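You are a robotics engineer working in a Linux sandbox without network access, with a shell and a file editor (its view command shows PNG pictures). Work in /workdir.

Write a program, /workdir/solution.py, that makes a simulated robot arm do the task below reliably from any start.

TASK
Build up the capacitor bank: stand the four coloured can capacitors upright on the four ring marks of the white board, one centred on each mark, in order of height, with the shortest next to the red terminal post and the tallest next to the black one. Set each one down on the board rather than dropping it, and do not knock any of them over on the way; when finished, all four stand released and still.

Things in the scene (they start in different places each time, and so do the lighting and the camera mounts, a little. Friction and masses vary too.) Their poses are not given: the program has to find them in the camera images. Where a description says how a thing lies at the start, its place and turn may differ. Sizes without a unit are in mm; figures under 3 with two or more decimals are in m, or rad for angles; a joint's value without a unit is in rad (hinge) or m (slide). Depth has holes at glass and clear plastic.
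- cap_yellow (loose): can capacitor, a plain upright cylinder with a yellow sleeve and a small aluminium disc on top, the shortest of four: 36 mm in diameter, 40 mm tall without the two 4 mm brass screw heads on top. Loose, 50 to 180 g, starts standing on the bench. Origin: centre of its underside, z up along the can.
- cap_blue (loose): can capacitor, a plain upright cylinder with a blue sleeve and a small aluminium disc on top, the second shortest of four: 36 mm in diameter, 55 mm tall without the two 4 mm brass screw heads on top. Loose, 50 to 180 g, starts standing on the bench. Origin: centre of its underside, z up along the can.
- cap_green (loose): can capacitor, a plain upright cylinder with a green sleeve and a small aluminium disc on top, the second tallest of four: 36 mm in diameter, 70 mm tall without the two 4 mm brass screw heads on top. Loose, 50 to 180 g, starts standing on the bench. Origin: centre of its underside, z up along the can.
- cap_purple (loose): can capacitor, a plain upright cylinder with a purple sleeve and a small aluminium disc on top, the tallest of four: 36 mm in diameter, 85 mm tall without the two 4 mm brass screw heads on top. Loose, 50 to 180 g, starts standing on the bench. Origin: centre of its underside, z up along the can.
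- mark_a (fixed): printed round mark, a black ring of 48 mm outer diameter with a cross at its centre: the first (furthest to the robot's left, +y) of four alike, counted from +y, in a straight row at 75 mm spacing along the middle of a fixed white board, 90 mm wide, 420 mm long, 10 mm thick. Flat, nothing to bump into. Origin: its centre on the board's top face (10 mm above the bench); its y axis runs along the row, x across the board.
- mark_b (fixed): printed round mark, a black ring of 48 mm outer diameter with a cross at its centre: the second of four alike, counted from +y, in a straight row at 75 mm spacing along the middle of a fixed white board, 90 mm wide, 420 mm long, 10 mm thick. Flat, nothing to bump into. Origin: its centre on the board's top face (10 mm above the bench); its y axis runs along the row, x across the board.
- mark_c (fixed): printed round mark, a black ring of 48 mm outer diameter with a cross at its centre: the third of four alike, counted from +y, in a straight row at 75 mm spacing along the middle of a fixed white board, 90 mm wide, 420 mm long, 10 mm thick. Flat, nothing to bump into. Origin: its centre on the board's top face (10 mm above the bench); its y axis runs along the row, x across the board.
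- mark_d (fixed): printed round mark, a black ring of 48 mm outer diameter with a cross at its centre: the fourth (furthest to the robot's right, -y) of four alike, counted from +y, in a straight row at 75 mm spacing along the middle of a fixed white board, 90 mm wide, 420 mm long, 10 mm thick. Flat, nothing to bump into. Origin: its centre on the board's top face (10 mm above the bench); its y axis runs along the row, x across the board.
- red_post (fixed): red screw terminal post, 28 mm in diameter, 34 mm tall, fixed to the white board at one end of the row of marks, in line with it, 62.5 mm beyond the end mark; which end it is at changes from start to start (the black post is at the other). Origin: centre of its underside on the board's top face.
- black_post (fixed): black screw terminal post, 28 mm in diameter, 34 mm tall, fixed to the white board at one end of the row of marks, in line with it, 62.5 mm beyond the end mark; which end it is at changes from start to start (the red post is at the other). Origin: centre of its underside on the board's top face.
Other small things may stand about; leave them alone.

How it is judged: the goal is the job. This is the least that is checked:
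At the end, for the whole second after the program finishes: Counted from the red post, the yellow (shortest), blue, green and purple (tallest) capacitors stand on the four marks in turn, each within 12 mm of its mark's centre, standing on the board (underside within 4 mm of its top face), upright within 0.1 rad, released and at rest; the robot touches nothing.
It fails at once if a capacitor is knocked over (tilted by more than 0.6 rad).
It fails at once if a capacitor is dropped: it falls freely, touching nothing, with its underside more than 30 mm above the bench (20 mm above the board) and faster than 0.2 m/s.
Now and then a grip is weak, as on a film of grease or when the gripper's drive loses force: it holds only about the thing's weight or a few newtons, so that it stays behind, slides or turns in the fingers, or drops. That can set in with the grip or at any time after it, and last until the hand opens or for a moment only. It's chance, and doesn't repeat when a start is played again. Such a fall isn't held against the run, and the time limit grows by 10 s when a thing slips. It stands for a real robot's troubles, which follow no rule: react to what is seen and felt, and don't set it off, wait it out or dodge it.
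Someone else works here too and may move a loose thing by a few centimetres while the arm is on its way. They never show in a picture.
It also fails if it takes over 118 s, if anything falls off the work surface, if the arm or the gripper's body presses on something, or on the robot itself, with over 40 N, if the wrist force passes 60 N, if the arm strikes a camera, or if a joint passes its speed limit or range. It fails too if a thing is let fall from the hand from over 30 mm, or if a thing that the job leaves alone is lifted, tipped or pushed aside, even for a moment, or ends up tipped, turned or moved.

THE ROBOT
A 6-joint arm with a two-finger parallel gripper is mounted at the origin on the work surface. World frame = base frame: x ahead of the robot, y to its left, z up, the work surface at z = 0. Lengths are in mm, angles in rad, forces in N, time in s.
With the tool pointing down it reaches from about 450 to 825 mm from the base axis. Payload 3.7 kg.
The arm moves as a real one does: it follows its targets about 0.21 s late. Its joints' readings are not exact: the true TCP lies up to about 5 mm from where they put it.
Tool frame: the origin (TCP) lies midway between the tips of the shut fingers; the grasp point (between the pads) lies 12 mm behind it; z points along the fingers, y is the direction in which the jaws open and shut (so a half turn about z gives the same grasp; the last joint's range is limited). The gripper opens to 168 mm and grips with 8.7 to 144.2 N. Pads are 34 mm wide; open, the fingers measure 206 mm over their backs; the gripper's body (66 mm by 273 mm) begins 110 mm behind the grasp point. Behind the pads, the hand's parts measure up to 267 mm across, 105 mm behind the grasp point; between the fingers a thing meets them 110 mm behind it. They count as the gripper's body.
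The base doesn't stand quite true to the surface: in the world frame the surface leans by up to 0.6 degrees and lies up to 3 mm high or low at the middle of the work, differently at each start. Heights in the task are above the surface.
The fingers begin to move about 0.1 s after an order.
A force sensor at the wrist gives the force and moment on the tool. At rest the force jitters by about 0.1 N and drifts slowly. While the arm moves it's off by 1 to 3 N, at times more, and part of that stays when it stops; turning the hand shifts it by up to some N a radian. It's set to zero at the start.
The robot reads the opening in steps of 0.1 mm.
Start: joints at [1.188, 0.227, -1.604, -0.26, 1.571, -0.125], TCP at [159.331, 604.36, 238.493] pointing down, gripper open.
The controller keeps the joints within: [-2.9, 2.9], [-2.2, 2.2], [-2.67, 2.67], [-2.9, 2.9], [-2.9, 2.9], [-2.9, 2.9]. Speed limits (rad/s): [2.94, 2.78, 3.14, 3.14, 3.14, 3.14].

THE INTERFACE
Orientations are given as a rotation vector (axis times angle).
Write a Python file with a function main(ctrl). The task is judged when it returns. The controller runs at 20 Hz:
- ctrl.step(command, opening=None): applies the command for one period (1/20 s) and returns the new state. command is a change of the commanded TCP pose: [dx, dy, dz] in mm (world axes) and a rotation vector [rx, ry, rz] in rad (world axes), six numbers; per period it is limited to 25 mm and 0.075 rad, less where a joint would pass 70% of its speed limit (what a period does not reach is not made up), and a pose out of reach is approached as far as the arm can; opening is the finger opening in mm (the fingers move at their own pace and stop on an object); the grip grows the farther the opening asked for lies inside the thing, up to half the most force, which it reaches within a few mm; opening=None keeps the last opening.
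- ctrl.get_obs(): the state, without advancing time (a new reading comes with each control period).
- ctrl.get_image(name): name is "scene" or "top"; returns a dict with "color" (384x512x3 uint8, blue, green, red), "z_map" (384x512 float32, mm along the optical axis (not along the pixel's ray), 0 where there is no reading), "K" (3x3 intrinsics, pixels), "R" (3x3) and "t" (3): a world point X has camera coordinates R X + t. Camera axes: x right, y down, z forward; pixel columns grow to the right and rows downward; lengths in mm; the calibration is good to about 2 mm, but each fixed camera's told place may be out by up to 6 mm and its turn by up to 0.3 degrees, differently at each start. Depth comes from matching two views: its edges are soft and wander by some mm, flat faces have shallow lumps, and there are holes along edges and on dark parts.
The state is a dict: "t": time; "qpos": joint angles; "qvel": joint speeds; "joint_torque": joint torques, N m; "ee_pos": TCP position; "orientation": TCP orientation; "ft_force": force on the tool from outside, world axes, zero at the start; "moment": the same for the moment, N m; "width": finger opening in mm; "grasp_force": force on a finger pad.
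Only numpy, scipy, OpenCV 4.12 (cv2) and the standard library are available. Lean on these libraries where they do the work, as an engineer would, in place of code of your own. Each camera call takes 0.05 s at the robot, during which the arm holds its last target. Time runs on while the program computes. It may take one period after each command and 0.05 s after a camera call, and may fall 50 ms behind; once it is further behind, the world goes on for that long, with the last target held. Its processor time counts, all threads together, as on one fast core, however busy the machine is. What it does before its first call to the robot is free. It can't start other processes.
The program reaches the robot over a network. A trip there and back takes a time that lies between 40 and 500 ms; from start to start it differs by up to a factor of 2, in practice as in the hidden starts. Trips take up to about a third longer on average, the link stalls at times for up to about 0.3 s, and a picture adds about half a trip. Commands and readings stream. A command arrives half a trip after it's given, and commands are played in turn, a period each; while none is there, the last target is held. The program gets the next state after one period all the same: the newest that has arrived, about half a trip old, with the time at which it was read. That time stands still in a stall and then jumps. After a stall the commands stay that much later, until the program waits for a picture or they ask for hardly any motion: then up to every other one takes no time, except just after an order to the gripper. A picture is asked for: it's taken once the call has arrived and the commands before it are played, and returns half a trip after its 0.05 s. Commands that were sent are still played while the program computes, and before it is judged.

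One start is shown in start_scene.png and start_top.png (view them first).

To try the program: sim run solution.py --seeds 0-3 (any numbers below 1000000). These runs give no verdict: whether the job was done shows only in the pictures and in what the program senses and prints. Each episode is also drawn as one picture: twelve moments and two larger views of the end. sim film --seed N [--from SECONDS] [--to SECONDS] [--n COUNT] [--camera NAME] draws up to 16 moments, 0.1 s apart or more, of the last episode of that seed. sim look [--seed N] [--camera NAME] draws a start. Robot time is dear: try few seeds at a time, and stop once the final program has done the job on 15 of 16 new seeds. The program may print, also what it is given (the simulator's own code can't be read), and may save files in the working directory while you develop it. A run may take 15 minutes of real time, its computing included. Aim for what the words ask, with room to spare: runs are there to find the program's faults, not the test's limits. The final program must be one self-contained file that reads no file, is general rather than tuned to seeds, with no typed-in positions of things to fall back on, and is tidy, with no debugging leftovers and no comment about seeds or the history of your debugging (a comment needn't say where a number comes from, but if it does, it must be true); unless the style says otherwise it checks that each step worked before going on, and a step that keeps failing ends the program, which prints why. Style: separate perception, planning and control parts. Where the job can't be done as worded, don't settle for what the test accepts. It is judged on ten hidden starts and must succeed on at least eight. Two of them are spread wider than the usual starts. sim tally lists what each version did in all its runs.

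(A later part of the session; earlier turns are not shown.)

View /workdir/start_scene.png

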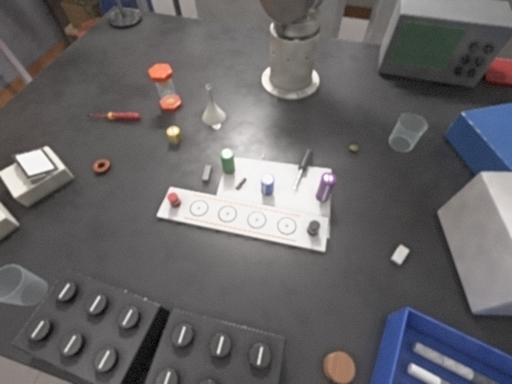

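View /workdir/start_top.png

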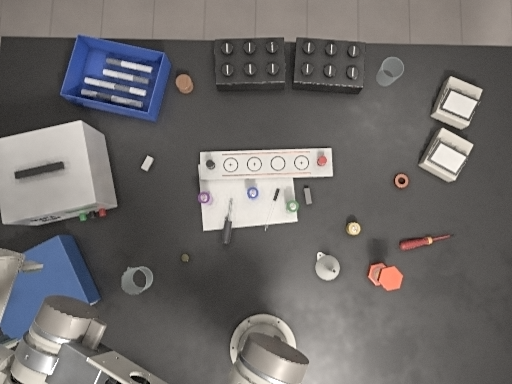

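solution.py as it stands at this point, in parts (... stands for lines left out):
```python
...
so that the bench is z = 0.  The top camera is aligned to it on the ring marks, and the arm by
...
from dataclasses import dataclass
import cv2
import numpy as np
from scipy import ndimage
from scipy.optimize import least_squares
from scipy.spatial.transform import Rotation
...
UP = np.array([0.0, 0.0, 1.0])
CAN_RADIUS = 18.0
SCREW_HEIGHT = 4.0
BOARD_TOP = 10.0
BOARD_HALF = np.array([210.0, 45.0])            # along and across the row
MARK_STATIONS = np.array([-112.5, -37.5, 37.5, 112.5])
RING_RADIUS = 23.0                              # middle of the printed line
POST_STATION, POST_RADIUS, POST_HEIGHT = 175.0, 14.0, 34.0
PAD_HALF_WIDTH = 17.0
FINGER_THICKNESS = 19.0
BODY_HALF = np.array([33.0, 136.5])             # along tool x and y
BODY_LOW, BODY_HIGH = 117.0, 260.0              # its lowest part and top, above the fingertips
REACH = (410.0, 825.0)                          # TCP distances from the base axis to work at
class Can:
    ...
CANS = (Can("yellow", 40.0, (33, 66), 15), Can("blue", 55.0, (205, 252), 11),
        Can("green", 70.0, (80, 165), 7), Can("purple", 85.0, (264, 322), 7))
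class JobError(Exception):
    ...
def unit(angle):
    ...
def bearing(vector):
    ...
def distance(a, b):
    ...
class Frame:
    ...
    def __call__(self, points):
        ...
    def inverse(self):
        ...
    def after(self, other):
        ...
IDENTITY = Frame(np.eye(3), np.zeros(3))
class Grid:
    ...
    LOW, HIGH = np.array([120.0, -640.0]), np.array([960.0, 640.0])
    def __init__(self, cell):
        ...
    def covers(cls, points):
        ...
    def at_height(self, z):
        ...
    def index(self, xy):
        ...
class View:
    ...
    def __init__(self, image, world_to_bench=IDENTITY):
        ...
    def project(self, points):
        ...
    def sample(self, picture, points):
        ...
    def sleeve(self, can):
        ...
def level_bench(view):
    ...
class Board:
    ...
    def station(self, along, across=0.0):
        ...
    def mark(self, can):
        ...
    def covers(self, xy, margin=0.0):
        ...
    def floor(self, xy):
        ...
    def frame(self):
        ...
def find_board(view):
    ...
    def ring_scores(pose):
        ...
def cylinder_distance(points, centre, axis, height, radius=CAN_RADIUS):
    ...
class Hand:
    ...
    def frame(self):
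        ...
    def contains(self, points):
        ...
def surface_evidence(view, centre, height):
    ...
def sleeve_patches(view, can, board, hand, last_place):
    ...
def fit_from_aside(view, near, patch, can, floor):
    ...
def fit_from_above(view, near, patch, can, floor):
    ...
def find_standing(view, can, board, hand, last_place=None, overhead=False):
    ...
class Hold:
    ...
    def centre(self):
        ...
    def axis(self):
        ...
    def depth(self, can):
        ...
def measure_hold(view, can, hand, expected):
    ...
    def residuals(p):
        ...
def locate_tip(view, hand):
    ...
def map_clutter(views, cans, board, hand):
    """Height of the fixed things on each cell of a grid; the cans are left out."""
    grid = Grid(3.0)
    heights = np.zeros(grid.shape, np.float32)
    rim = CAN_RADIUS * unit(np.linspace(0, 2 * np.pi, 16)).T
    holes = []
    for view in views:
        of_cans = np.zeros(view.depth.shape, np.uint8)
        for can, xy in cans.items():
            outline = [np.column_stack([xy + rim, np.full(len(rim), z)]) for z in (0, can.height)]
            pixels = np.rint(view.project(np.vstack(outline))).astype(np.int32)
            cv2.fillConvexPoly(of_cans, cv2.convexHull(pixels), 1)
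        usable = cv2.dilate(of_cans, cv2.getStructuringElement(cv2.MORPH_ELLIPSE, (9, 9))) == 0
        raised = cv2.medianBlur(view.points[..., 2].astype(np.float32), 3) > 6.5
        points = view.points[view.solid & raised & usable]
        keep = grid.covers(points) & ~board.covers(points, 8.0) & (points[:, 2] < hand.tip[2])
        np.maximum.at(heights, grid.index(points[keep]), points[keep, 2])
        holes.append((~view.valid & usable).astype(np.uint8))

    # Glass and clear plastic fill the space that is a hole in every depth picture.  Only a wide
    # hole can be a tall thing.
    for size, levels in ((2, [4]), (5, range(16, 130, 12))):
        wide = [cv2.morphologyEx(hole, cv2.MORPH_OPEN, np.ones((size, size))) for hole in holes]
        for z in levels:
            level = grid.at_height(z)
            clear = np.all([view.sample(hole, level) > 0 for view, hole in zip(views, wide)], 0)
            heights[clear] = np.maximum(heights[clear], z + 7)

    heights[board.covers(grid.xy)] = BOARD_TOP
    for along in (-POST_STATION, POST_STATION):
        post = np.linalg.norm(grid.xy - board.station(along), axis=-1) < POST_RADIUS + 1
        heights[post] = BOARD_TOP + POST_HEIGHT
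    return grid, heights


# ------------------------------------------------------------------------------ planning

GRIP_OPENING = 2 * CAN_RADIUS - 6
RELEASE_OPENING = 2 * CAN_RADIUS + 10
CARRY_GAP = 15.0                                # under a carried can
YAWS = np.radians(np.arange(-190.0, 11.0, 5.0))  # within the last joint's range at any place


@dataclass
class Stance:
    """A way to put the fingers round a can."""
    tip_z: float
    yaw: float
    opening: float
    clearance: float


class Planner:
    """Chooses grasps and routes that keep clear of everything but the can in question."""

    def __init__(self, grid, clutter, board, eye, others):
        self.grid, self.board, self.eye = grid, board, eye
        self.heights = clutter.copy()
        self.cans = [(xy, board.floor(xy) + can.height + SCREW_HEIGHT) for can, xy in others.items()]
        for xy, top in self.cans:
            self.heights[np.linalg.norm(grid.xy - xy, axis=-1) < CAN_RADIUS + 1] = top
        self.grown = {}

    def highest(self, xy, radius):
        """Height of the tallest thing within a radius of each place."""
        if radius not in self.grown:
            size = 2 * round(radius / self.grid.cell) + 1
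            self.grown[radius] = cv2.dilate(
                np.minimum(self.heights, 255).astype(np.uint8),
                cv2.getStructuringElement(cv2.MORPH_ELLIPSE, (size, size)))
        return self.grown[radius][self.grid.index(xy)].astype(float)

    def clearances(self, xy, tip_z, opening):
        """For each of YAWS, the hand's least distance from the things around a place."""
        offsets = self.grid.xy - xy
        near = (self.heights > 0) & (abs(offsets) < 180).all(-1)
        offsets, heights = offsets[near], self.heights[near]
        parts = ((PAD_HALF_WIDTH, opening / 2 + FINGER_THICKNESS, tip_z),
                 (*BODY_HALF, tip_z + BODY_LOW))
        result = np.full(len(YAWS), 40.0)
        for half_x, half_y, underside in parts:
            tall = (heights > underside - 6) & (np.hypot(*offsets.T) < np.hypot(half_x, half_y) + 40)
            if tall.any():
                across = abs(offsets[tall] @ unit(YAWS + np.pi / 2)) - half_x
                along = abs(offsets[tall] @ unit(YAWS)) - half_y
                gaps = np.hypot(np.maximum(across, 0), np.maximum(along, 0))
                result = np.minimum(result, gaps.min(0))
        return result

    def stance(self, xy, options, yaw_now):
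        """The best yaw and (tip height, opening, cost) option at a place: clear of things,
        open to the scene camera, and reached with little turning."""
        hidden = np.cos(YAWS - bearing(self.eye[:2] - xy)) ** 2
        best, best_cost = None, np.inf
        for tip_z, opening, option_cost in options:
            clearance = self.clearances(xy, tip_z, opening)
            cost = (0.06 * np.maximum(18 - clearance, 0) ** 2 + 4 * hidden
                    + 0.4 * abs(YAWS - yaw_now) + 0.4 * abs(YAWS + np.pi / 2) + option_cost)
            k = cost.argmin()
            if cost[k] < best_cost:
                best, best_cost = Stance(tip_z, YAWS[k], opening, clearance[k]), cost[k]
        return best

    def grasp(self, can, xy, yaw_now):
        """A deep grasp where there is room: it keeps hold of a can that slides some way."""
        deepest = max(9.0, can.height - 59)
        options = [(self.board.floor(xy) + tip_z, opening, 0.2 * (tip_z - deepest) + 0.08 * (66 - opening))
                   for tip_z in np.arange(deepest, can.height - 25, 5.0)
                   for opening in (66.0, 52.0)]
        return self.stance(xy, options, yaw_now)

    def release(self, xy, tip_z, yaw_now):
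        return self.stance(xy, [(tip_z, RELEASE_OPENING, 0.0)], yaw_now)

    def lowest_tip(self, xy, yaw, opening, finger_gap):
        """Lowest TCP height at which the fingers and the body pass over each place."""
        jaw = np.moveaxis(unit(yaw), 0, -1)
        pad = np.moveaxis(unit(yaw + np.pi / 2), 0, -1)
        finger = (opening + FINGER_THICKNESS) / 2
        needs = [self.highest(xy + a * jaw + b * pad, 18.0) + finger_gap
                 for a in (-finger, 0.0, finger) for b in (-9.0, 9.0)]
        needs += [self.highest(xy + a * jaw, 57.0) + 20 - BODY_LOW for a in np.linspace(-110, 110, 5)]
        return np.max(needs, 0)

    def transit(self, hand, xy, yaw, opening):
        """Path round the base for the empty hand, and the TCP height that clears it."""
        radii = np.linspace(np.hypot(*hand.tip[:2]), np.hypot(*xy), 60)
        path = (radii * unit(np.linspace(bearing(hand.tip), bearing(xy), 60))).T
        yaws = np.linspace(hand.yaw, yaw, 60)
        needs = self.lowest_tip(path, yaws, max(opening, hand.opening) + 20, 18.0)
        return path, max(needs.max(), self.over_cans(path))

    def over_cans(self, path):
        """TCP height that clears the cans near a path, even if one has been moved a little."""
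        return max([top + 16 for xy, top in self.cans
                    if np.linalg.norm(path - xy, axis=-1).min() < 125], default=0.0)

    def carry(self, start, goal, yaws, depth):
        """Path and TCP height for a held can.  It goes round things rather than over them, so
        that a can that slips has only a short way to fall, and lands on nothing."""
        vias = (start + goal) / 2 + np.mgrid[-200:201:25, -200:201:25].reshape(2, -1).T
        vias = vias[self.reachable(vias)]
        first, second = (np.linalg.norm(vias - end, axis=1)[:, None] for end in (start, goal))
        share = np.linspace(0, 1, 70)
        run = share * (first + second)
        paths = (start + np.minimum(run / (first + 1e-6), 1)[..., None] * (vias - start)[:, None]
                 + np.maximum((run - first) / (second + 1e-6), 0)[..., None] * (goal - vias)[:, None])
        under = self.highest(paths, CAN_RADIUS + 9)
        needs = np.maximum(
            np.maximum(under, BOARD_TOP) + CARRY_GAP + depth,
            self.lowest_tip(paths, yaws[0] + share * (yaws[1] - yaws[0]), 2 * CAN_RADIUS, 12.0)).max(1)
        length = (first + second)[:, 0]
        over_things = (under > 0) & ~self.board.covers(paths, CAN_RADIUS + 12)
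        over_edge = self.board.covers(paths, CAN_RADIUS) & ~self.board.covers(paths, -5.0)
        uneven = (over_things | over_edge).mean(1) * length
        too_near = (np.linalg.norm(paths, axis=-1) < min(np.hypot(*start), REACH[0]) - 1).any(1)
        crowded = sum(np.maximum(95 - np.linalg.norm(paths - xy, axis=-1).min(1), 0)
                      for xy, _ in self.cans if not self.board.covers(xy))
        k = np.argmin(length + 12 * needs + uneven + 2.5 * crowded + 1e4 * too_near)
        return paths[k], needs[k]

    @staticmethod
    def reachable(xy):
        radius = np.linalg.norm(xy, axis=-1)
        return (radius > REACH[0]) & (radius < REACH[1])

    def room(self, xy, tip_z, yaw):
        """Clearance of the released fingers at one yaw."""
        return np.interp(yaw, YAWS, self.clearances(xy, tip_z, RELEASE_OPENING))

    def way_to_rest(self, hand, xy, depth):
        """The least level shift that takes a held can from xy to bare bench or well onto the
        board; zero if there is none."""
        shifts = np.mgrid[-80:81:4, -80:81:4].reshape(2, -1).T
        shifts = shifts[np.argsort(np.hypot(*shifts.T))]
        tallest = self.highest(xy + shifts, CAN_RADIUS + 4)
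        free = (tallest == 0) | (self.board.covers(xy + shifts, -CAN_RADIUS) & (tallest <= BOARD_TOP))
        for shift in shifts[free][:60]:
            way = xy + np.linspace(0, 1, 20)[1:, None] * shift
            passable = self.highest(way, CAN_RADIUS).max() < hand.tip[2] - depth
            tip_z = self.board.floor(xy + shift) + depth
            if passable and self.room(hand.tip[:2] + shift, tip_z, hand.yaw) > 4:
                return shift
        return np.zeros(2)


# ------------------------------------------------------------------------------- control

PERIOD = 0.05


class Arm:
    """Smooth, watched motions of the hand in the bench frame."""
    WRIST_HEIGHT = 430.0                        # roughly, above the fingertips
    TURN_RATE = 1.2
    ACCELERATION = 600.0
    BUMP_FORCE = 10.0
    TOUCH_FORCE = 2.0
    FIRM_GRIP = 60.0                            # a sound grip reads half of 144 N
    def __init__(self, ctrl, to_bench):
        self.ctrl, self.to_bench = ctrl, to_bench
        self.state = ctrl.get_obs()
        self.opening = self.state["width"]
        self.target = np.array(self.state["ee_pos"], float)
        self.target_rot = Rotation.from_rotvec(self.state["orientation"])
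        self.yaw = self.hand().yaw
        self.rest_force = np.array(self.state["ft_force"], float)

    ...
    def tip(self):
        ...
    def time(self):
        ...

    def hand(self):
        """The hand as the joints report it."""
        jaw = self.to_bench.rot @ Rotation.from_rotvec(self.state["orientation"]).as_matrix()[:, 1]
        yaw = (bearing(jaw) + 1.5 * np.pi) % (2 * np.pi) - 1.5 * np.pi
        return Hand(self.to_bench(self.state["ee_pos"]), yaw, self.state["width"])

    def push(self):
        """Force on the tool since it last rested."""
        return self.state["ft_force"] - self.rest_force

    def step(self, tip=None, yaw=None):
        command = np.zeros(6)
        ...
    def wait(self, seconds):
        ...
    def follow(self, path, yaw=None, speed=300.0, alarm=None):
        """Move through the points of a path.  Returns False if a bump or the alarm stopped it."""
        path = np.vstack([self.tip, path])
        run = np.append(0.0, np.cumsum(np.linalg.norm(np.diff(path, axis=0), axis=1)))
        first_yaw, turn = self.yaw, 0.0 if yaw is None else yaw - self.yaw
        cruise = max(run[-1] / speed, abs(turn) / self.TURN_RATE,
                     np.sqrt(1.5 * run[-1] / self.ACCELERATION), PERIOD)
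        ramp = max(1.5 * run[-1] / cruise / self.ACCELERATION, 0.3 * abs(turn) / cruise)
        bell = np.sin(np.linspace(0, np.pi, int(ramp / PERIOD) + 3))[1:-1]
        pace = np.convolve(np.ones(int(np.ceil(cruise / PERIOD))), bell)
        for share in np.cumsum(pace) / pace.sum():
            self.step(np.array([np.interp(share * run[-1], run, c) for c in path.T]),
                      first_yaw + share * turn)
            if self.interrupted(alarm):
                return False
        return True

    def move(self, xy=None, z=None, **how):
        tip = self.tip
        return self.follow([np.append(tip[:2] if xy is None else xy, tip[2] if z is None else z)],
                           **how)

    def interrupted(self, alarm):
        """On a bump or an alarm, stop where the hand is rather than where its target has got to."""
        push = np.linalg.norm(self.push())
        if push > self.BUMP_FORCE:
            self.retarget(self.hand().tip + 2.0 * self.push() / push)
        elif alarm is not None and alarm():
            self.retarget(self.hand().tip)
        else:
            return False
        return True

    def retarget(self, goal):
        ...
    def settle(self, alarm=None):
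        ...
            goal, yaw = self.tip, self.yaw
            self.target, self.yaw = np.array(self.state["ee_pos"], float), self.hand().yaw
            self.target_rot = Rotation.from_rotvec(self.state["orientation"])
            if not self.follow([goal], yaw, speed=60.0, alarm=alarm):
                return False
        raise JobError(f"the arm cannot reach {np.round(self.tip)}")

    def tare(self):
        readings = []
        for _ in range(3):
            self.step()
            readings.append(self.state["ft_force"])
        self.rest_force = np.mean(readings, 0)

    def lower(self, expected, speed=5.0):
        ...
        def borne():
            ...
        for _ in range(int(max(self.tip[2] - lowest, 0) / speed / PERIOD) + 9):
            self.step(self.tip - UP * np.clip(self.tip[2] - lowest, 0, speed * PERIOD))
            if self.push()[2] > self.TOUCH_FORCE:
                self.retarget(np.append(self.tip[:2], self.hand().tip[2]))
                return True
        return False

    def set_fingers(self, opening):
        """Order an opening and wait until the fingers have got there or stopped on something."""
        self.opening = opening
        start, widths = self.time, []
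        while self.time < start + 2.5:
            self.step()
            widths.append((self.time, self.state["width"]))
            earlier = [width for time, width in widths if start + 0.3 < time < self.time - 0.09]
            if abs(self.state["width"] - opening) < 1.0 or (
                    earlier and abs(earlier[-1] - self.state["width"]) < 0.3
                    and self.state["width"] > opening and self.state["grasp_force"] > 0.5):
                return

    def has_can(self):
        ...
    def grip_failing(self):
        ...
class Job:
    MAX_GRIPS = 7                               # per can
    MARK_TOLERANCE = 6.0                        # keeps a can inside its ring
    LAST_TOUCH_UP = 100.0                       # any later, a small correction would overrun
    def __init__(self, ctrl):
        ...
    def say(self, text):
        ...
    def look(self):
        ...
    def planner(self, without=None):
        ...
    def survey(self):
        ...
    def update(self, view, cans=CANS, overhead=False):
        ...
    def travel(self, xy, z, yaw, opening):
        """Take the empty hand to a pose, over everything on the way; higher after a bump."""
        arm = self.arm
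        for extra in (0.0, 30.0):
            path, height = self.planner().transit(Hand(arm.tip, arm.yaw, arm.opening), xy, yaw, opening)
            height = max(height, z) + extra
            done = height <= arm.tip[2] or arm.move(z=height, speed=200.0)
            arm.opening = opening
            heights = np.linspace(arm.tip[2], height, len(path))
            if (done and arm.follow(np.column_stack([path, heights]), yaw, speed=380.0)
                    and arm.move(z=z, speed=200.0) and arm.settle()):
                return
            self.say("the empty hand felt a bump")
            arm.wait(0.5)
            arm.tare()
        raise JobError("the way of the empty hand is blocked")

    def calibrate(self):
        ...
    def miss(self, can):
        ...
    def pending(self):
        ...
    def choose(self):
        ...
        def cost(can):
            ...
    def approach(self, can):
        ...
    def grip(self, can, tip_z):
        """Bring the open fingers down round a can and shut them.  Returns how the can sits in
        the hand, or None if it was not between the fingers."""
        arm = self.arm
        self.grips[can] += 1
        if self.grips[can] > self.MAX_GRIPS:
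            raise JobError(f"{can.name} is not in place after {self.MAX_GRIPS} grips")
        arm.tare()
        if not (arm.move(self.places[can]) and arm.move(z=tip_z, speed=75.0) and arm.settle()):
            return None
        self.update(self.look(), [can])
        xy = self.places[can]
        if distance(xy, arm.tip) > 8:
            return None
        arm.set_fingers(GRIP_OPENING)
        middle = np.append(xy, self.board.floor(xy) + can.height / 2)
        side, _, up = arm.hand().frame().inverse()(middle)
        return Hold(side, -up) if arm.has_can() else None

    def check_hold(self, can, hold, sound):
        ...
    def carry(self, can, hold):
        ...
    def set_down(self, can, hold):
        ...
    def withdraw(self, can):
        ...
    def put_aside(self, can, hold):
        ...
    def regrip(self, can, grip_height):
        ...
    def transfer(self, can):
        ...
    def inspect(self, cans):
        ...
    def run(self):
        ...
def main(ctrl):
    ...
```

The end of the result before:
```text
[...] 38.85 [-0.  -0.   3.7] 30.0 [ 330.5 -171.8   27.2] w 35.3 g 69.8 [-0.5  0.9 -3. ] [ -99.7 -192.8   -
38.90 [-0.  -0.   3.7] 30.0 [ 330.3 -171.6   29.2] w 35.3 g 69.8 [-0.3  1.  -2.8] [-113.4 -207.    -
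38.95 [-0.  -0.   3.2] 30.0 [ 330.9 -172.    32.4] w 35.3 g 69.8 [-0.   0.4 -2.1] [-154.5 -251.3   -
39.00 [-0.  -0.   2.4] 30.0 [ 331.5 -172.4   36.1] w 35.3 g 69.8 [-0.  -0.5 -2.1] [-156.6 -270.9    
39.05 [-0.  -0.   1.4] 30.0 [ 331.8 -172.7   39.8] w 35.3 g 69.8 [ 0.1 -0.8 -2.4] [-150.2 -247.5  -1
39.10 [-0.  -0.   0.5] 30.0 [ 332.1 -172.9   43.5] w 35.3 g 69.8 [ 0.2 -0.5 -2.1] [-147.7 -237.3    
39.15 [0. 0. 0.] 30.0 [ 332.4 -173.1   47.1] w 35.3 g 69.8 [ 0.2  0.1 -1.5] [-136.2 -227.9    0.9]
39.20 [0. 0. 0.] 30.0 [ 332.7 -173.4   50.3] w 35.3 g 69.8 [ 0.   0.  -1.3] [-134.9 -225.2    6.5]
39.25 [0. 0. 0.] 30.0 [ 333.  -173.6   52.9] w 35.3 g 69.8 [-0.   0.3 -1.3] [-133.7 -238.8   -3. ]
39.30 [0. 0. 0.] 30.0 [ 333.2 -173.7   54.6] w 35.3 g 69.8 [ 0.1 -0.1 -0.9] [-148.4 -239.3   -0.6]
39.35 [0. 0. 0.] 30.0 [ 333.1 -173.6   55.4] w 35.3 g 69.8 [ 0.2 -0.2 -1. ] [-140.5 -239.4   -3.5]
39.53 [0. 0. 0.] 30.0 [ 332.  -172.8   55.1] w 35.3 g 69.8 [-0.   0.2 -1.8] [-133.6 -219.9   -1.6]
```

```bash
cd /workdir; python3 - <<'E'
s=open('solution.py').read()
def rep(a,b):
    global s
    assert s.count(a)==1,(s.count(a),a); s=s.replace(a,b)
def between(a,b,new):
    global s
    i=s.index(a); j=s.index(b,i); s=s[:i]+new+s[j:]
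rep("BUMP_FORCE = 10.0","BUMP_FORCE = 11.0")
rep('''        self.rest_force = np.array(self.state["ft_force"], float)
''','')
between("    def push(self)","    def step(",'')
between("            self.step(np.array([np.interp","        return True\n\n    def move",'''            tip = np.array([np.interp(share * run[-1], run, column) for column in path.T])
            advance = tip - self.tip
            self.step(tip, first_yaw + share * turn)
            if self.interrupted(alarm, advance):
                return False
''')
between("    def interrupted(","        elif alarm",'''    def interrupted(self, alarm, advance=np.zeros(3)):
        """On a bump or an alarm, stop where the hand is rather than where its target has got to.
        A force that the motion relieves is no bump."""
        force = self.state["ft_force"]
        size = np.linalg.norm(force)
        if size > self.BUMP_FORCE and force @ advance <= 0.4 * size * np.linalg.norm(advance):
            self.retarget(self.hand().tip + 2.0 * force / size)
''')
between("    def tare(self)","    def set_fingers",'''    def support(self):
        """Upward force on the hand."""
        return self.state["ft_force"][2]

    def resting_support(self):
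        readings = []
        for _ in range(3):
            self.step()
            readings.append(self.support())
        return np.mean(readings)

    def lower(self, expected, speed=5.0):
        """Sink until something bears the hand, which should be near a height.  Returns whether
        it did; under a weak grip the can may slide in the fingers instead."""
        rest = self.resting_support()

        def borne():
            return self.support() > rest + 2 * self.TOUCH_FORCE

        if self.tip[2] > expected + 7:
            if not (self.move(z=expected + 5.5, speed=22.0, alarm=borne) and self.settle(borne)):
                return True
            rest = self.resting_support()
        lowest = expected - 4.5
        for _ in range(int(max(self.tip[2] - lowest, 0) / speed / PERIOD) + 9):
            self.step(self.tip - UP * np.clip(self.tip[2] - lowest, 0, speed * PERIOD))
            if self.support() > min(rest + self.TOUCH_FORCE, self.BUMP_FORCE):
                self.retarget(np.append(self.tip[:2], self.hand().tip[2]))
                return True
        return False

''')
s=s.replace("            arm.tare()\n","").replace("        arm.tare()\n","")
assert 'tare' not in s
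open('solution.py','w').write(s)
E
awk 'length>100{print FILENAME": "FNR": "length}' solution.py; sed -n '/^# -* planning/,$p' solution.py
```

```text
solution.py: 261: 103
solution.py: 466: 101
solution.py: 489: 101
solution.py: 514: 107
solution.py: 529: 102
solution.py: 554: 102
solution.py: 558: 103
solution.py: 584: 102
solution.py: 807: 102
solution.py: 832: 104
solution.py: 869: 101
# ------------------------------------------------------------------------------ planning

GRIP_OPENING = 2 * CAN_RADIUS - 6
RELEASE_OPENING = 2 * CAN_RADIUS + 10
CARRY_GAP = 15.0                                # under a carried can
YAWS = np.radians(np.arange(-190.0, 11.0, 5.0))  # within the last joint's range at any place


@dataclass
class Stance:
    """A way to put the fingers round a can."""
    tip_z: float
    yaw: float
    opening: float
    clearance: float


class Planner:
    """Chooses grasps and routes that keep clear of everything but the can in question."""

    def __init__(self, grid, clutter, board, eye, others):
        self.grid, self.board, self.eye = grid, board, eye
        self.heights = clutter.copy()
        self.cans = [(xy, board.floor(xy) + can.height + SCREW_HEIGHT) for can, xy in others.items()]
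        for xy, top in self.cans:
            self.heights[np.linalg.norm(grid.xy - xy, axis=-1) < CAN_RADIUS + 1] = top
        self.grown = {}

    def highest(self, xy, radius):
        """Height of the tallest thing within a radius of each place."""
        if radius not in self.grown:
            size = 2 * round(radius / self.grid.cell) + 1
            self.grown[radius] = cv2.dilate(
                np.minimum(self.heights, 255).astype(np.uint8),
                cv2.getStructuringElement(cv2.MORPH_ELLIPSE, (size, size)))
        return self.grown[radius][self.grid.index(xy)].astype(float)

    def clearances(self, xy, tip_z, opening):
        """For each of YAWS, the hand's least distance from the things around a place."""
        offsets = self.grid.xy - xy
        near = (self.heights > 0) & (abs(offsets) < 180).all(-1)
        offsets, heights = offsets[near], self.heights[near]
        parts = ((PAD_HALF_WIDTH, opening / 2 + FINGER_THICKNESS, tip_z),
                 (*BODY_HALF, tip_z + BODY_LOW))
        result = np.full(len(YAWS), 40.0)
        for half_x, half_y, underside in parts:
            tall = (heights > underside - 6) & (np.hypot(*offsets.T) < np.hypot(half_x, half_y) + 40)
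            if tall.any():
                across = abs(offsets[tall] @ unit(YAWS + np.pi / 2)) - half_x
                along = abs(offsets[tall] @ unit(YAWS)) - half_y
                gaps = np.hypot(np.maximum(across, 0), np.maximum(along, 0))
                result = np.minimum(result, gaps.min(0))
        return result

    def stance(self, xy, options, yaw_now):
        """The best yaw and (tip height, opening, cost) option at a place: clear of things,
        open to the scene camera, and reached with little turning."""
        hidden = np.cos(YAWS - bearing(self.eye[:2] - xy)) ** 2
        best, best_cost = None, np.inf
        for tip_z, opening, option_cost in options:
            clearance = self.clearances(xy, tip_z, opening)
            cost = (0.06 * np.maximum(18 - clearance, 0) ** 2 + 4 * hidden
                    + 0.4 * abs(YAWS - yaw_now) + 0.4 * abs(YAWS + np.pi / 2) + option_cost)
            k = cost.argmin()
            if cost[k] < best_cost:
                best, best_cost = Stance(tip_z, YAWS[k], opening, clearance[k]), cost[k]
        return best

    def grasp(self, can, xy, yaw_now):
        """A deep grasp where there is room: it keeps hold of a can that slides some way."""
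        deepest = max(9.0, can.height - 59)
        options = [(self.board.floor(xy) + tip_z, opening, 0.2 * (tip_z - deepest) + 0.08 * (66 - opening))
                   for tip_z in np.arange(deepest, can.height - 25, 5.0)
                   for opening in (66.0, 52.0)]
        return self.stance(xy, options, yaw_now)

    def release(self, xy, tip_z, yaw_now):
        return self.stance(xy, [(tip_z, RELEASE_OPENING, 0.0)], yaw_now)

    def lowest_tip(self, xy, yaw, opening, finger_gap):
        """Lowest TCP height at which the fingers and the body pass over each place."""
        jaw = np.moveaxis(unit(yaw), 0, -1)
        pad = np.moveaxis(unit(yaw + np.pi / 2), 0, -1)
        finger = (opening + FINGER_THICKNESS) / 2
        needs = [self.highest(xy + a * jaw + b * pad, 18.0) + finger_gap
                 for a in (-finger, 0.0, finger) for b in (-9.0, 9.0)]
        needs += [self.highest(xy + a * jaw, 57.0) + 20 - BODY_LOW for a in np.linspace(-110, 110, 5)]
        return np.max(needs, 0)

    def transit(self, hand, xy, yaw, opening):
        """Path round the base for the empty hand, and the TCP height that clears it."""
        radii = np.linspace(np.hypot(*hand.tip[:2]), np.hypot(*xy), 60)
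        path = (radii * unit(np.linspace(bearing(hand.tip), bearing(xy), 60))).T
        yaws = np.linspace(hand.yaw, yaw, 60)
        needs = self.lowest_tip(path, yaws, max(opening, hand.opening) + 20, 18.0)
        return path, max(needs.max(), self.over_cans(path))

    def over_cans(self, path):
        """TCP height that clears the cans near a path, even if one has been moved a little."""
        return max([top + 16 for xy, top in self.cans
                    if np.linalg.norm(path - xy, axis=-1).min() < 125], default=0.0)

    def carry(self, start, goal, yaws, depth):
        """Path and TCP height for a held can.  It goes round things rather than over them, so
        that a can that slips has only a short way to fall, and lands on nothing."""
        vias = (start + goal) / 2 + np.mgrid[-200:201:25, -200:201:25].reshape(2, -1).T
        vias = vias[self.reachable(vias)]
        first, second = (np.linalg.norm(vias - end, axis=1)[:, None] for end in (start, goal))
        share = np.linspace(0, 1, 70)
        run = share * (first + second)
        paths = (start + np.minimum(run / (first + 1e-6), 1)[..., None] * (vias - start)[:, None]
                 + np.maximum((run - first) / (second + 1e-6), 0)[..., None] * (goal - vias)[:, None])
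        under = self.highest(paths, CAN_RADIUS + 9)
        needs = np.maximum(
            np.maximum(under, BOARD_TOP) + CARRY_GAP + depth,
            self.lowest_tip(paths, yaws[0] + share * (yaws[1] - yaws[0]), 2 * CAN_RADIUS, 12.0)).max(1)
        length = (first + second)[:, 0]
        over_things = (under > 0) & ~self.board.covers(paths, CAN_RADIUS + 12)
        over_edge = self.board.covers(paths, CAN_RADIUS) & ~self.board.covers(paths, -5.0)
        uneven = (over_things | over_edge).mean(1) * length
        too_near = (np.linalg.norm(paths, axis=-1) < min(np.hypot(*start), REACH[0]) - 1).any(1)
        crowded = sum(np.maximum(95 - np.linalg.norm(paths - xy, axis=-1).min(1), 0)
                      for xy, _ in self.cans if not self.board.covers(xy))
        k = np.argmin(length + 12 * needs + uneven + 2.5 * crowded + 1e4 * too_near)
        return paths[k], needs[k]

    @staticmethod
    def reachable(xy):
        radius = np.linalg.norm(xy, axis=-1)
        return (radius > REACH[0]) & (radius < REACH[1])

    def room(self, xy, tip_z, yaw):
        """Clearance of the released fingers at one yaw."""
        return np.interp(yaw, YAWS, self.clearances(xy, tip_z, RELEASE_OPENING))

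    def way_to_rest(self, hand, xy, depth):
        """The least level shift that takes a held can from xy to bare bench or well onto the
        board; zero if there is none."""
        shifts = np.mgrid[-80:81:4, -80:81:4].reshape(2, -1).T
        shifts = shifts[np.argsort(np.hypot(*shifts.T))]
        tallest = self.highest(xy + shifts, CAN_RADIUS + 4)
        free = (tallest == 0) | (self.board.covers(xy + shifts, -CAN_RADIUS) & (tallest <= BOARD_TOP))
        for shift in shifts[free][:60]:
            way = xy + np.linspace(0, 1, 20)[1:, None] * shift
            passable = self.highest(way, CAN_RADIUS).max() < hand.tip[2] - depth
            tip_z = self.board.floor(xy + shift) + depth
            if passable and self.room(hand.tip[:2] + shift, tip_z, hand.yaw) > 4:
                return shift
        return np.zeros(2)


# ------------------------------------------------------------------------------- control

PERIOD = 0.05


class Arm:
    """Smooth, watched motions of the hand in the bench frame."""
    WRIST_HEIGHT = 430.0                        # roughly, above the fingertips
    TURN_RATE = 1.2
    ACCELERATION = 600.0
    BUMP_FORCE = 11.0
    TOUCH_FORCE = 2.0
    FIRM_GRIP = 60.0                            # a sound grip reads half of 144 N

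    def __init__(self, ctrl, to_bench):
        self.ctrl, self.to_bench = ctrl, to_bench
        self.state = ctrl.get_obs()
        self.opening = self.state["width"]
        self.target = np.array(self.state["ee_pos"], float)
        self.target_rot = Rotation.from_rotvec(self.state["orientation"])
        self.yaw = self.hand().yaw

    @property
    def tip(self):
        """The commanded TCP."""
        return self.to_bench(self.target)

    @property
    def time(self):
        return self.state["t"]

    def hand(self):
        """The hand as the joints report it."""
        jaw = self.to_bench.rot @ Rotation.from_rotvec(self.state["orientation"]).as_matrix()[:, 1]
        yaw = (bearing(jaw) + 1.5 * np.pi) % (2 * np.pi) - 1.5 * np.pi
        return Hand(self.to_bench(self.state["ee_pos"]), yaw, self.state["width"])

    def step(self, tip=None, yaw=None):
        command = np.zeros(6)
        if tip is not None:
            self.yaw = self.yaw if yaw is None else yaw
            jaw = np.append(unit(self.yaw), 0.0)
            # Near the base the elbow runs out of travel; leaning the hand keeps the wrist out.
            lean = max(REACH[0] - np.hypot(*tip[:2]), 0) / self.WRIST_HEIGHT
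            rot = (Rotation.from_rotvec(lean * np.append(unit(bearing(tip) + np.pi / 2), 0.0))
                   * Rotation.from_matrix(
                       self.to_bench.rot.T @ np.column_stack([np.cross(jaw, -UP), jaw, -UP])))
            target = self.to_bench.inverse()(tip)
            command = np.append(target - self.target, (rot * self.target_rot.inv()).as_rotvec())
            self.target, self.target_rot = target, rot
        self.state = self.ctrl.step(command, self.opening)

    def wait(self, seconds):
        for _ in range(round(seconds / PERIOD)):
            self.step()

    def follow(self, path, yaw=None, speed=300.0, alarm=None):
        """Move through the points of a path.  Returns False if a bump or the alarm stopped it."""
        path = np.vstack([self.tip, path])
        run = np.append(0.0, np.cumsum(np.linalg.norm(np.diff(path, axis=0), axis=1)))
        first_yaw, turn = self.yaw, 0.0 if yaw is None else yaw - self.yaw
        cruise = max(run[-1] / speed, abs(turn) / self.TURN_RATE,
                     np.sqrt(1.5 * run[-1] / self.ACCELERATION), PERIOD)
        ramp = max(1.5 * run[-1] / cruise / self.ACCELERATION, 0.3 * abs(turn) / cruise)
        bell = np.sin(np.linspace(0, np.pi, int(ramp / PERIOD) + 3))[1:-1]
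        pace = np.convolve(np.ones(int(np.ceil(cruise / PERIOD))), bell)
        for share in np.cumsum(pace) / pace.sum():
            tip = np.array([np.interp(share * run[-1], run, column) for column in path.T])
            advance = tip - self.tip
            self.step(tip, first_yaw + share * turn)
            if self.interrupted(alarm, advance):
                return False
        return True

    def move(self, xy=None, z=None, **how):
        tip = self.tip
        return self.follow([np.append(tip[:2] if xy is None else xy, tip[2] if z is None else z)],
                           **how)

    def interrupted(self, alarm, advance=np.zeros(3)):
        """On a bump or an alarm, stop where the hand is rather than where its target has got to.
        A force that the motion relieves is no bump."""
        force = self.state["ft_force"]
        size = np.linalg.norm(force)
        if size > self.BUMP_FORCE and force @ advance <= 0.4 * size * np.linalg.norm(advance):
            self.retarget(self.hand().tip + 2.0 * force / size)
        elif alarm is not None and alarm():
            self.retarget(self.hand().tip)
        else:
            return False
        return True

    def retarget(self, goal):
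        while np.linalg.norm(gap := goal - self.tip) > 1e-3:
            self.step(self.tip + gap * min(1.0, 15.0 / np.linalg.norm(gap)))

    def settle(self, alarm=None):
        """Wait for the arm to arrive.  Returns False if a bump or the alarm came first."""
        for _ in range(3):
            start = self.time
            while self.time < start + 1.8:
                self.step()
                if self.interrupted(alarm):
                    return False
                hand, tolerance = self.hand(), 1.0 + 0.7 * (self.time - start)
                if (np.linalg.norm(hand.tip - self.tip) < tolerance
                        and abs(hand.yaw - self.yaw) < 0.01 * tolerance):
                    return True
            # The controller drops what it cannot do in a period, so ask for the rest again.
            goal, yaw = self.tip, self.yaw
            self.target, self.yaw = np.array(self.state["ee_pos"], float), self.hand().yaw
            self.target_rot = Rotation.from_rotvec(self.state["orientation"])
            if not self.follow([goal], yaw, speed=60.0, alarm=alarm):
                return False
        raise JobError(f"the arm cannot reach {np.round(self.tip)}")

    def support(self):
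        """Upward force on the hand."""
        return self.state["ft_force"][2]

    def resting_support(self):
        readings = []
        for _ in range(3):
            self.step()
            readings.append(self.support())
        return np.mean(readings)

    def lower(self, expected, speed=5.0):
        """Sink until something bears the hand, which should be near a height.  Returns whether
        it did; under a weak grip the can may slide in the fingers instead."""
        rest = self.resting_support()

        def borne():
            return self.support() > rest + 2 * self.TOUCH_FORCE

        if self.tip[2] > expected + 7:
            if not (self.move(z=expected + 5.5, speed=22.0, alarm=borne) and self.settle(borne)):
                return True
            rest = self.resting_support()
        lowest = expected - 4.5
        for _ in range(int(max(self.tip[2] - lowest, 0) / speed / PERIOD) + 9):
            self.step(self.tip - UP * np.clip(self.tip[2] - lowest, 0, speed * PERIOD))
            if self.support() > min(rest + self.TOUCH_FORCE, self.BUMP_FORCE):
                self.retarget(np.append(self.tip[:2], self.hand().tip[2]))
                return True
        return False

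    def set_fingers(self, opening):
        """Order an opening and wait until the fingers have got there or stopped on something."""
        self.opening = opening
        start, widths = self.time, []
        while self.time < start + 2.5:
            self.step()
            widths.append((self.time, self.state["width"]))
            earlier = [width for time, width in widths if start + 0.3 < time < self.time - 0.09]
            if abs(self.state["width"] - opening) < 1.0 or (
                    earlier and abs(earlier[-1] - self.state["width"]) < 0.3
                    and self.state["width"] > opening and self.state["grasp_force"] > 0.5):
                return

    def has_can(self):
        return abs(self.state["width"] - 2 * CAN_RADIUS) < 3.0

    def grip_failing(self):
        return not self.has_can() or self.state["grasp_force"] < self.FIRM_GRIP


# ------------------------------------------------------------------------------- the job

class Job:
    MAX_GRIPS = 7                               # per can
    MARK_TOLERANCE = 6.0                        # keeps a can inside its ring
    LAST_TOUCH_UP = 100.0                       # any later, a small correction would overrun

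    def __init__(self, ctrl):
        self.ctrl = ctrl
        self.places = {}
        self.hidden = set()                     # cans that only the top camera has seen
        self.unchecked = {}                     # cans set down and not seen since: where aimed
        self.board_bias = np.zeros(2)           # how far from the aim cans come to stand
        self.grips = dict.fromkeys(CANS, 0)

    def say(self, text):
        print(f"{self.arm.time:5.1f} s  {text}")

    def look(self):
        view = View(self.ctrl.get_image("scene"), self.scene_to_bench)
        self.arm.step()
        return view

    def planner(self, without=None):
        others = {can: xy for can, xy in self.places.items() if can is not without}
        return Planner(self.grid, self.clutter, self.board, self.eye, others)

    def survey(self):
        """Find the bench, the board, the cans and the clutter with both cameras."""
        for _ in range(4):
            images = [self.ctrl.get_image(name) for name in ("scene", "top")]
            frames = [level_bench(View(image)) for image in images]
            boards = [find_board(View(image, frame)) for image, frame in zip(images, frames)]
            self.scene_to_bench = frames[0]
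            self.arm = Arm(self.ctrl, frames[0])
            if not any(boards):
                continue
            self.board = boards[0] or boards[1]
            if all(boards):
                frames[1] = boards[0].frame().after(boards[1].frame().inverse()).after(frames[1])
            views = [View(image, frame) for image, frame in zip(images, frames)]
            self.eye, self.top_to_bench = views[0].eye, frames[1]
            self.update(views[0])
            missing = [can for can in CANS if can not in self.places]
            self.hidden = set(self.update(views[1], missing, overhead=True))
            if len(self.places) == len(CANS):
                self.grid, self.clutter = map_clutter(views, self.places, self.board, self.arm.hand())
                return
        raise JobError("cannot find the board and all four cans")

    def update(self, view, cans=CANS, overhead=False):
        """Note where cans stand in a view; returns those that were seen."""
        hand = self.arm.hand()
        found = {can: find_standing(view, can, self.board, hand, self.places.get(can), overhead)
                 for can in cans}
        found = {can: xy for can, xy in found.items() if xy is not None}
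        for can, xy in found.items():
            if can in self.places and distance(xy, self.places[can]) > 10:
                self.say(f"{can.name} has moved by {distance(xy, self.places[can]):.0f} mm")
            if can in self.unchecked:
                miss = xy - self.unchecked.pop(can)
                if np.hypot(*miss) < 14:
                    self.board_bias += 0.5 * (miss - self.board_bias)
        self.places.update(found)
        self.hidden -= set(found)
        return found

    def travel(self, xy, z, yaw, opening):
        """Take the empty hand to a pose, over everything on the way; higher after a bump."""
        arm = self.arm
        for extra in (0.0, 30.0):
            path, height = self.planner().transit(Hand(arm.tip, arm.yaw, arm.opening), xy, yaw, opening)
            height = max(height, z) + extra
            done = height <= arm.tip[2] or arm.move(z=height, speed=200.0)
            arm.opening = opening
            heights = np.linspace(arm.tip[2], height, len(path))
            if (done and arm.follow(np.column_stack([path, heights]), yaw, speed=380.0)
                    and arm.move(z=z, speed=200.0) and arm.settle()):
                return
            self.say("the empty hand felt a bump")
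            arm.wait(0.5)
        raise JobError("the way of the empty hand is blocked")

    def calibrate(self):
        """Show the scene camera a corner of the gripper's body, and correct the arm's frame."""
        arm = self.arm
        xy = (self.board.centre + np.mean(list(self.places.values()), 0)) / 2
        xy = np.clip(np.hypot(*xy), 500.0, 560.0) * unit(bearing(xy))
        for turn in (0.8, 0.65, 0.95):
            self.travel(xy, 130.0, bearing(self.eye[:2] - xy) - turn, 66.0)
            view = self.look()
            tip = locate_tip(view, arm.hand())
            if tip is not None:
                error = tip - arm.hand().tip
                arm.to_bench = Frame(np.eye(3), error).after(arm.to_bench)
                self.say(f"camera and arm differ by {np.round(error, 1)} mm")
                self.update(view)
                return
        raise JobError("cannot make out the gripper in the scene camera")

    def miss(self, can):
        return distance(self.places[can], self.board.mark(can))

    def pending(self):
        tolerance = self.MARK_TOLERANCE if self.arm.time < self.LAST_TOUCH_UP else 10.0
        return [can for can in CANS if self.miss(can) > tolerance]

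    def choose(self):
        """The nearest can to do that is in plain view, with a free mark and room for the fingers."""
        def cost(can):
            xy = self.places[can]
            blocked = any(distance(place, self.board.mark(can)) < 2 * CAN_RADIUS + 12
                          for other, place in self.places.items() if other is not can)
            room = self.planner(can).grasp(can, xy, self.arm.yaw).clearance
            return (distance(xy, self.arm.tip) + 60 * max(14 - room, 0)
                    + 2000 * (can in self.hidden) + 1e4 * blocked)
        return min(self.pending(), key=cost)

    def approach(self, can):
        """Hover over a can until a fresh look agrees with the plan; returns the grasp."""
        for _ in range(5):
            xy, before = self.places[can], dict(self.places)
            grasp = self.planner(can).grasp(can, xy, self.arm.yaw)
            hover = self.planner().over_cans(xy)
            self.travel(xy, hover, grasp.yaw, grasp.opening)
            if can not in self.update(self.look()):
                self.inspect([can])
                self.travel(self.places[can], hover, grasp.yaw, grasp.opening)
            if all(distance(self.places[other], before[other]) < 8 for other in CANS):
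                if grasp.clearance < 3:
                    raise JobError(f"no room for the fingers round {can.name}")
                return grasp
        raise JobError(f"{can.name} does not stay in one place")

    def grip(self, can, tip_z):
        """Bring the open fingers down round a can and shut them.  Returns how the can sits in
        the hand, or None if it was not between the fingers."""
        arm = self.arm
        self.grips[can] += 1
        if self.grips[can] > self.MAX_GRIPS:
            raise JobError(f"{can.name} is not in place after {self.MAX_GRIPS} grips")
        if not (arm.move(self.places[can]) and arm.move(z=tip_z, speed=75.0) and arm.settle()):
            return None
        self.update(self.look(), [can])
        xy = self.places[can]
        if distance(xy, arm.tip) > 8:
            return None
        arm.set_fingers(GRIP_OPENING)
        middle = np.append(xy, self.board.floor(xy) + can.height / 2)
        side, _, up = arm.hand().frame().inverse()(middle)
        return Hold(side, -up) if arm.has_can() else None

    def check_hold(self, can, hold, sound):
        """Look at the held can and at the others.  Returns how it sits, and whether the grip is
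        still sound."""
        view = self.look()
        self.update(view, [other for other in CANS if other is not can])
        seen = measure_hold(view, can, self.arm.hand(), hold) or hold
        sound = (sound and not self.arm.grip_failing() and seen.drop < hold.drop + 6
                 and abs(seen.tilt - hold.tilt) < 0.2)
        return (hold if sound else seen), sound

    def carry(self, can, hold):
        """Take the held can over its mark, checking it after the lift, before the board's edge
        and over the mark.  Returns how it sits and whether it got there in a sound grip."""
        arm, mark = self.arm, self.board.mark(can)
        for stage in ("lift", "edge", "mark"):
            planner = self.planner(can)
            release = planner.release(mark, BOARD_TOP + hold.depth(can), arm.yaw)
            if release.clearance < 3 or arm.grip_failing():
                return hold, False
            goal = mark - self.board_bias - hold.side * unit(release.yaw - np.pi / 2)
            path, height = planner.carry(arm.tip[:2], goal, (arm.yaw, release.yaw), hold.depth(can))
            last = {"lift": 0, "mark": len(path) - 1,
                    "edge": np.argmax(self.board.covers(path, CAN_RADIUS + 8)) - 1}[stage]
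            if stage == "edge" and (last < 0 or distance(path[0], path[last]) < 30):
                continue
            yaw = arm.yaw + (release.yaw - arm.yaw) * last / (len(path) - 1)
            leg = np.column_stack([path, np.full(len(path), height)])[:last + 1]
            moved = (arm.move(z=max(height, arm.tip[2]), speed=80.0, alarm=arm.grip_failing)
                     and arm.follow(leg, yaw, speed=120.0, alarm=arm.grip_failing)
                     and arm.settle(arm.grip_failing))
            if not moved:
                arm.settle()
            hold, sound = self.check_hold(can, hold, moved)
            if not sound:
                return hold, False
        return hold, True

    def set_down(self, can, hold):
        """Lower the held can until it stands, and open the fingers."""
        arm = self.arm
        xy = arm.hand().frame()(hold.centre())[:2]
        touched = arm.lower(self.board.floor(xy) + hold.depth(can))
        if not (touched or arm.grip_failing()):
            self.say(f"felt no touch under {can.name}")
        arm.set_fingers(RELEASE_OPENING)
        self.places[can] = xy

    def withdraw(self, can):
        """Lift the open fingers clear of a can."""
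        arm = self.arm
        if not arm.move(z=max(self.planner().over_cans(self.places[can]), arm.tip[2]), speed=130.0):
            raise JobError(f"the fingers caught on something when leaving {can.name}")

    def put_aside(self, can, hold):
        """Stand a can that is not held soundly at the nearest free place, or where it is if it
        has already slid down to the bench."""
        arm = self.arm
        xy = arm.hand().frame()(hold.centre())[:2]
        if arm.tip[2] - hold.depth(can) > self.board.floor(xy) + 6:
            shift = self.planner(can).way_to_rest(arm.hand(), xy, hold.depth(can))
            if shift.any():
                arm.move(arm.tip[:2] + shift, speed=50.0)
                arm.settle()
                hold, _ = self.check_hold(can, hold, False)
        self.set_down(can, hold)

    def regrip(self, can, grip_height):
        """Grip a can that stands between the open fingers anew, if it still needs moving."""
        arm = self.arm
        if can not in self.update(self.look()) or can not in self.pending():
            return None
        xy = self.places[can]
        tip_z = self.board.floor(xy) + grip_height
        across, along, _ = abs(arm.hand().frame().inverse()(np.append(xy, tip_z)))
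        if across > 20 or along > 4.5 or self.planner(can).room(xy, tip_z, arm.yaw) < 6:
            return None
        return self.grip(can, tip_z)

    def transfer(self, can):
        """Pick a can up and stand it on its mark, gripping it anew whenever the grip fails."""
        arm = self.arm
        grasp = self.approach(can)
        if can not in self.pending():
            return
        grip_height = grasp.tip_z - self.board.floor(self.places[can])
        hold = self.grip(can, grasp.tip_z)
        while hold is not None:
            hold, arrived = self.carry(can, hold)
            if arrived:
                self.set_down(can, hold)
                self.unchecked[can] = self.places[can]
                self.withdraw(can)
                self.say(f"{can.name} set down on its mark")
                return
            self.say(f"{can.name} is not held soundly")
            if arm.has_can():
                self.put_aside(can, hold)
            else:
                arm.set_fingers(RELEASE_OPENING)
                self.places[can] = arm.tip[:2]
            hold = self.regrip(can, grip_height)
        arm.set_fingers(max(arm.opening, RELEASE_OPENING))
        self.withdraw(can)
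        arm.settle()
        if can not in self.update(self.look()):
            self.inspect([can])

    def inspect(self, cans):
        """Take the hand out of the way and find cans afresh."""
        arm, missing = self.arm, list(cans)
        for angle in (bearing(arm.tip), -0.75 * (np.sign(arm.tip[1]) or 1.0)):
            xy = 480.0 * unit(angle)
            self.travel(xy, 190.0, bearing(self.eye[:2] - xy) - np.pi / 2, 66.0)
            seen = self.update(self.look())
            missing = [can for can in missing if can not in seen]
            if not missing:
                return
        view = View(self.ctrl.get_image("top"), self.top_to_bench)
        seen = self.update(view, missing, overhead=True)
        self.hidden |= set(seen)
        for can in missing:
            if can not in seen:
                raise JobError(f"{can.name} is not to be seen standing; it may have fallen over")

    def run(self):
        self.survey()
        self.calibrate()
        for _ in range(4 * len(CANS)):
            if not self.pending():
                self.inspect(CANS)
            if not self.pending():
                self.say("done; mm from the marks: "
                         + ", ".join(f"{can.name} {self.miss(can):.1f}" for can in CANS))
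                return
            self.transfer(self.choose())
        raise JobError("the cans do not stay on their marks")


def main(ctrl):
    try:
        Job(ctrl).run()
    except JobError as error:
        print(f"Stopped: {error}")
```

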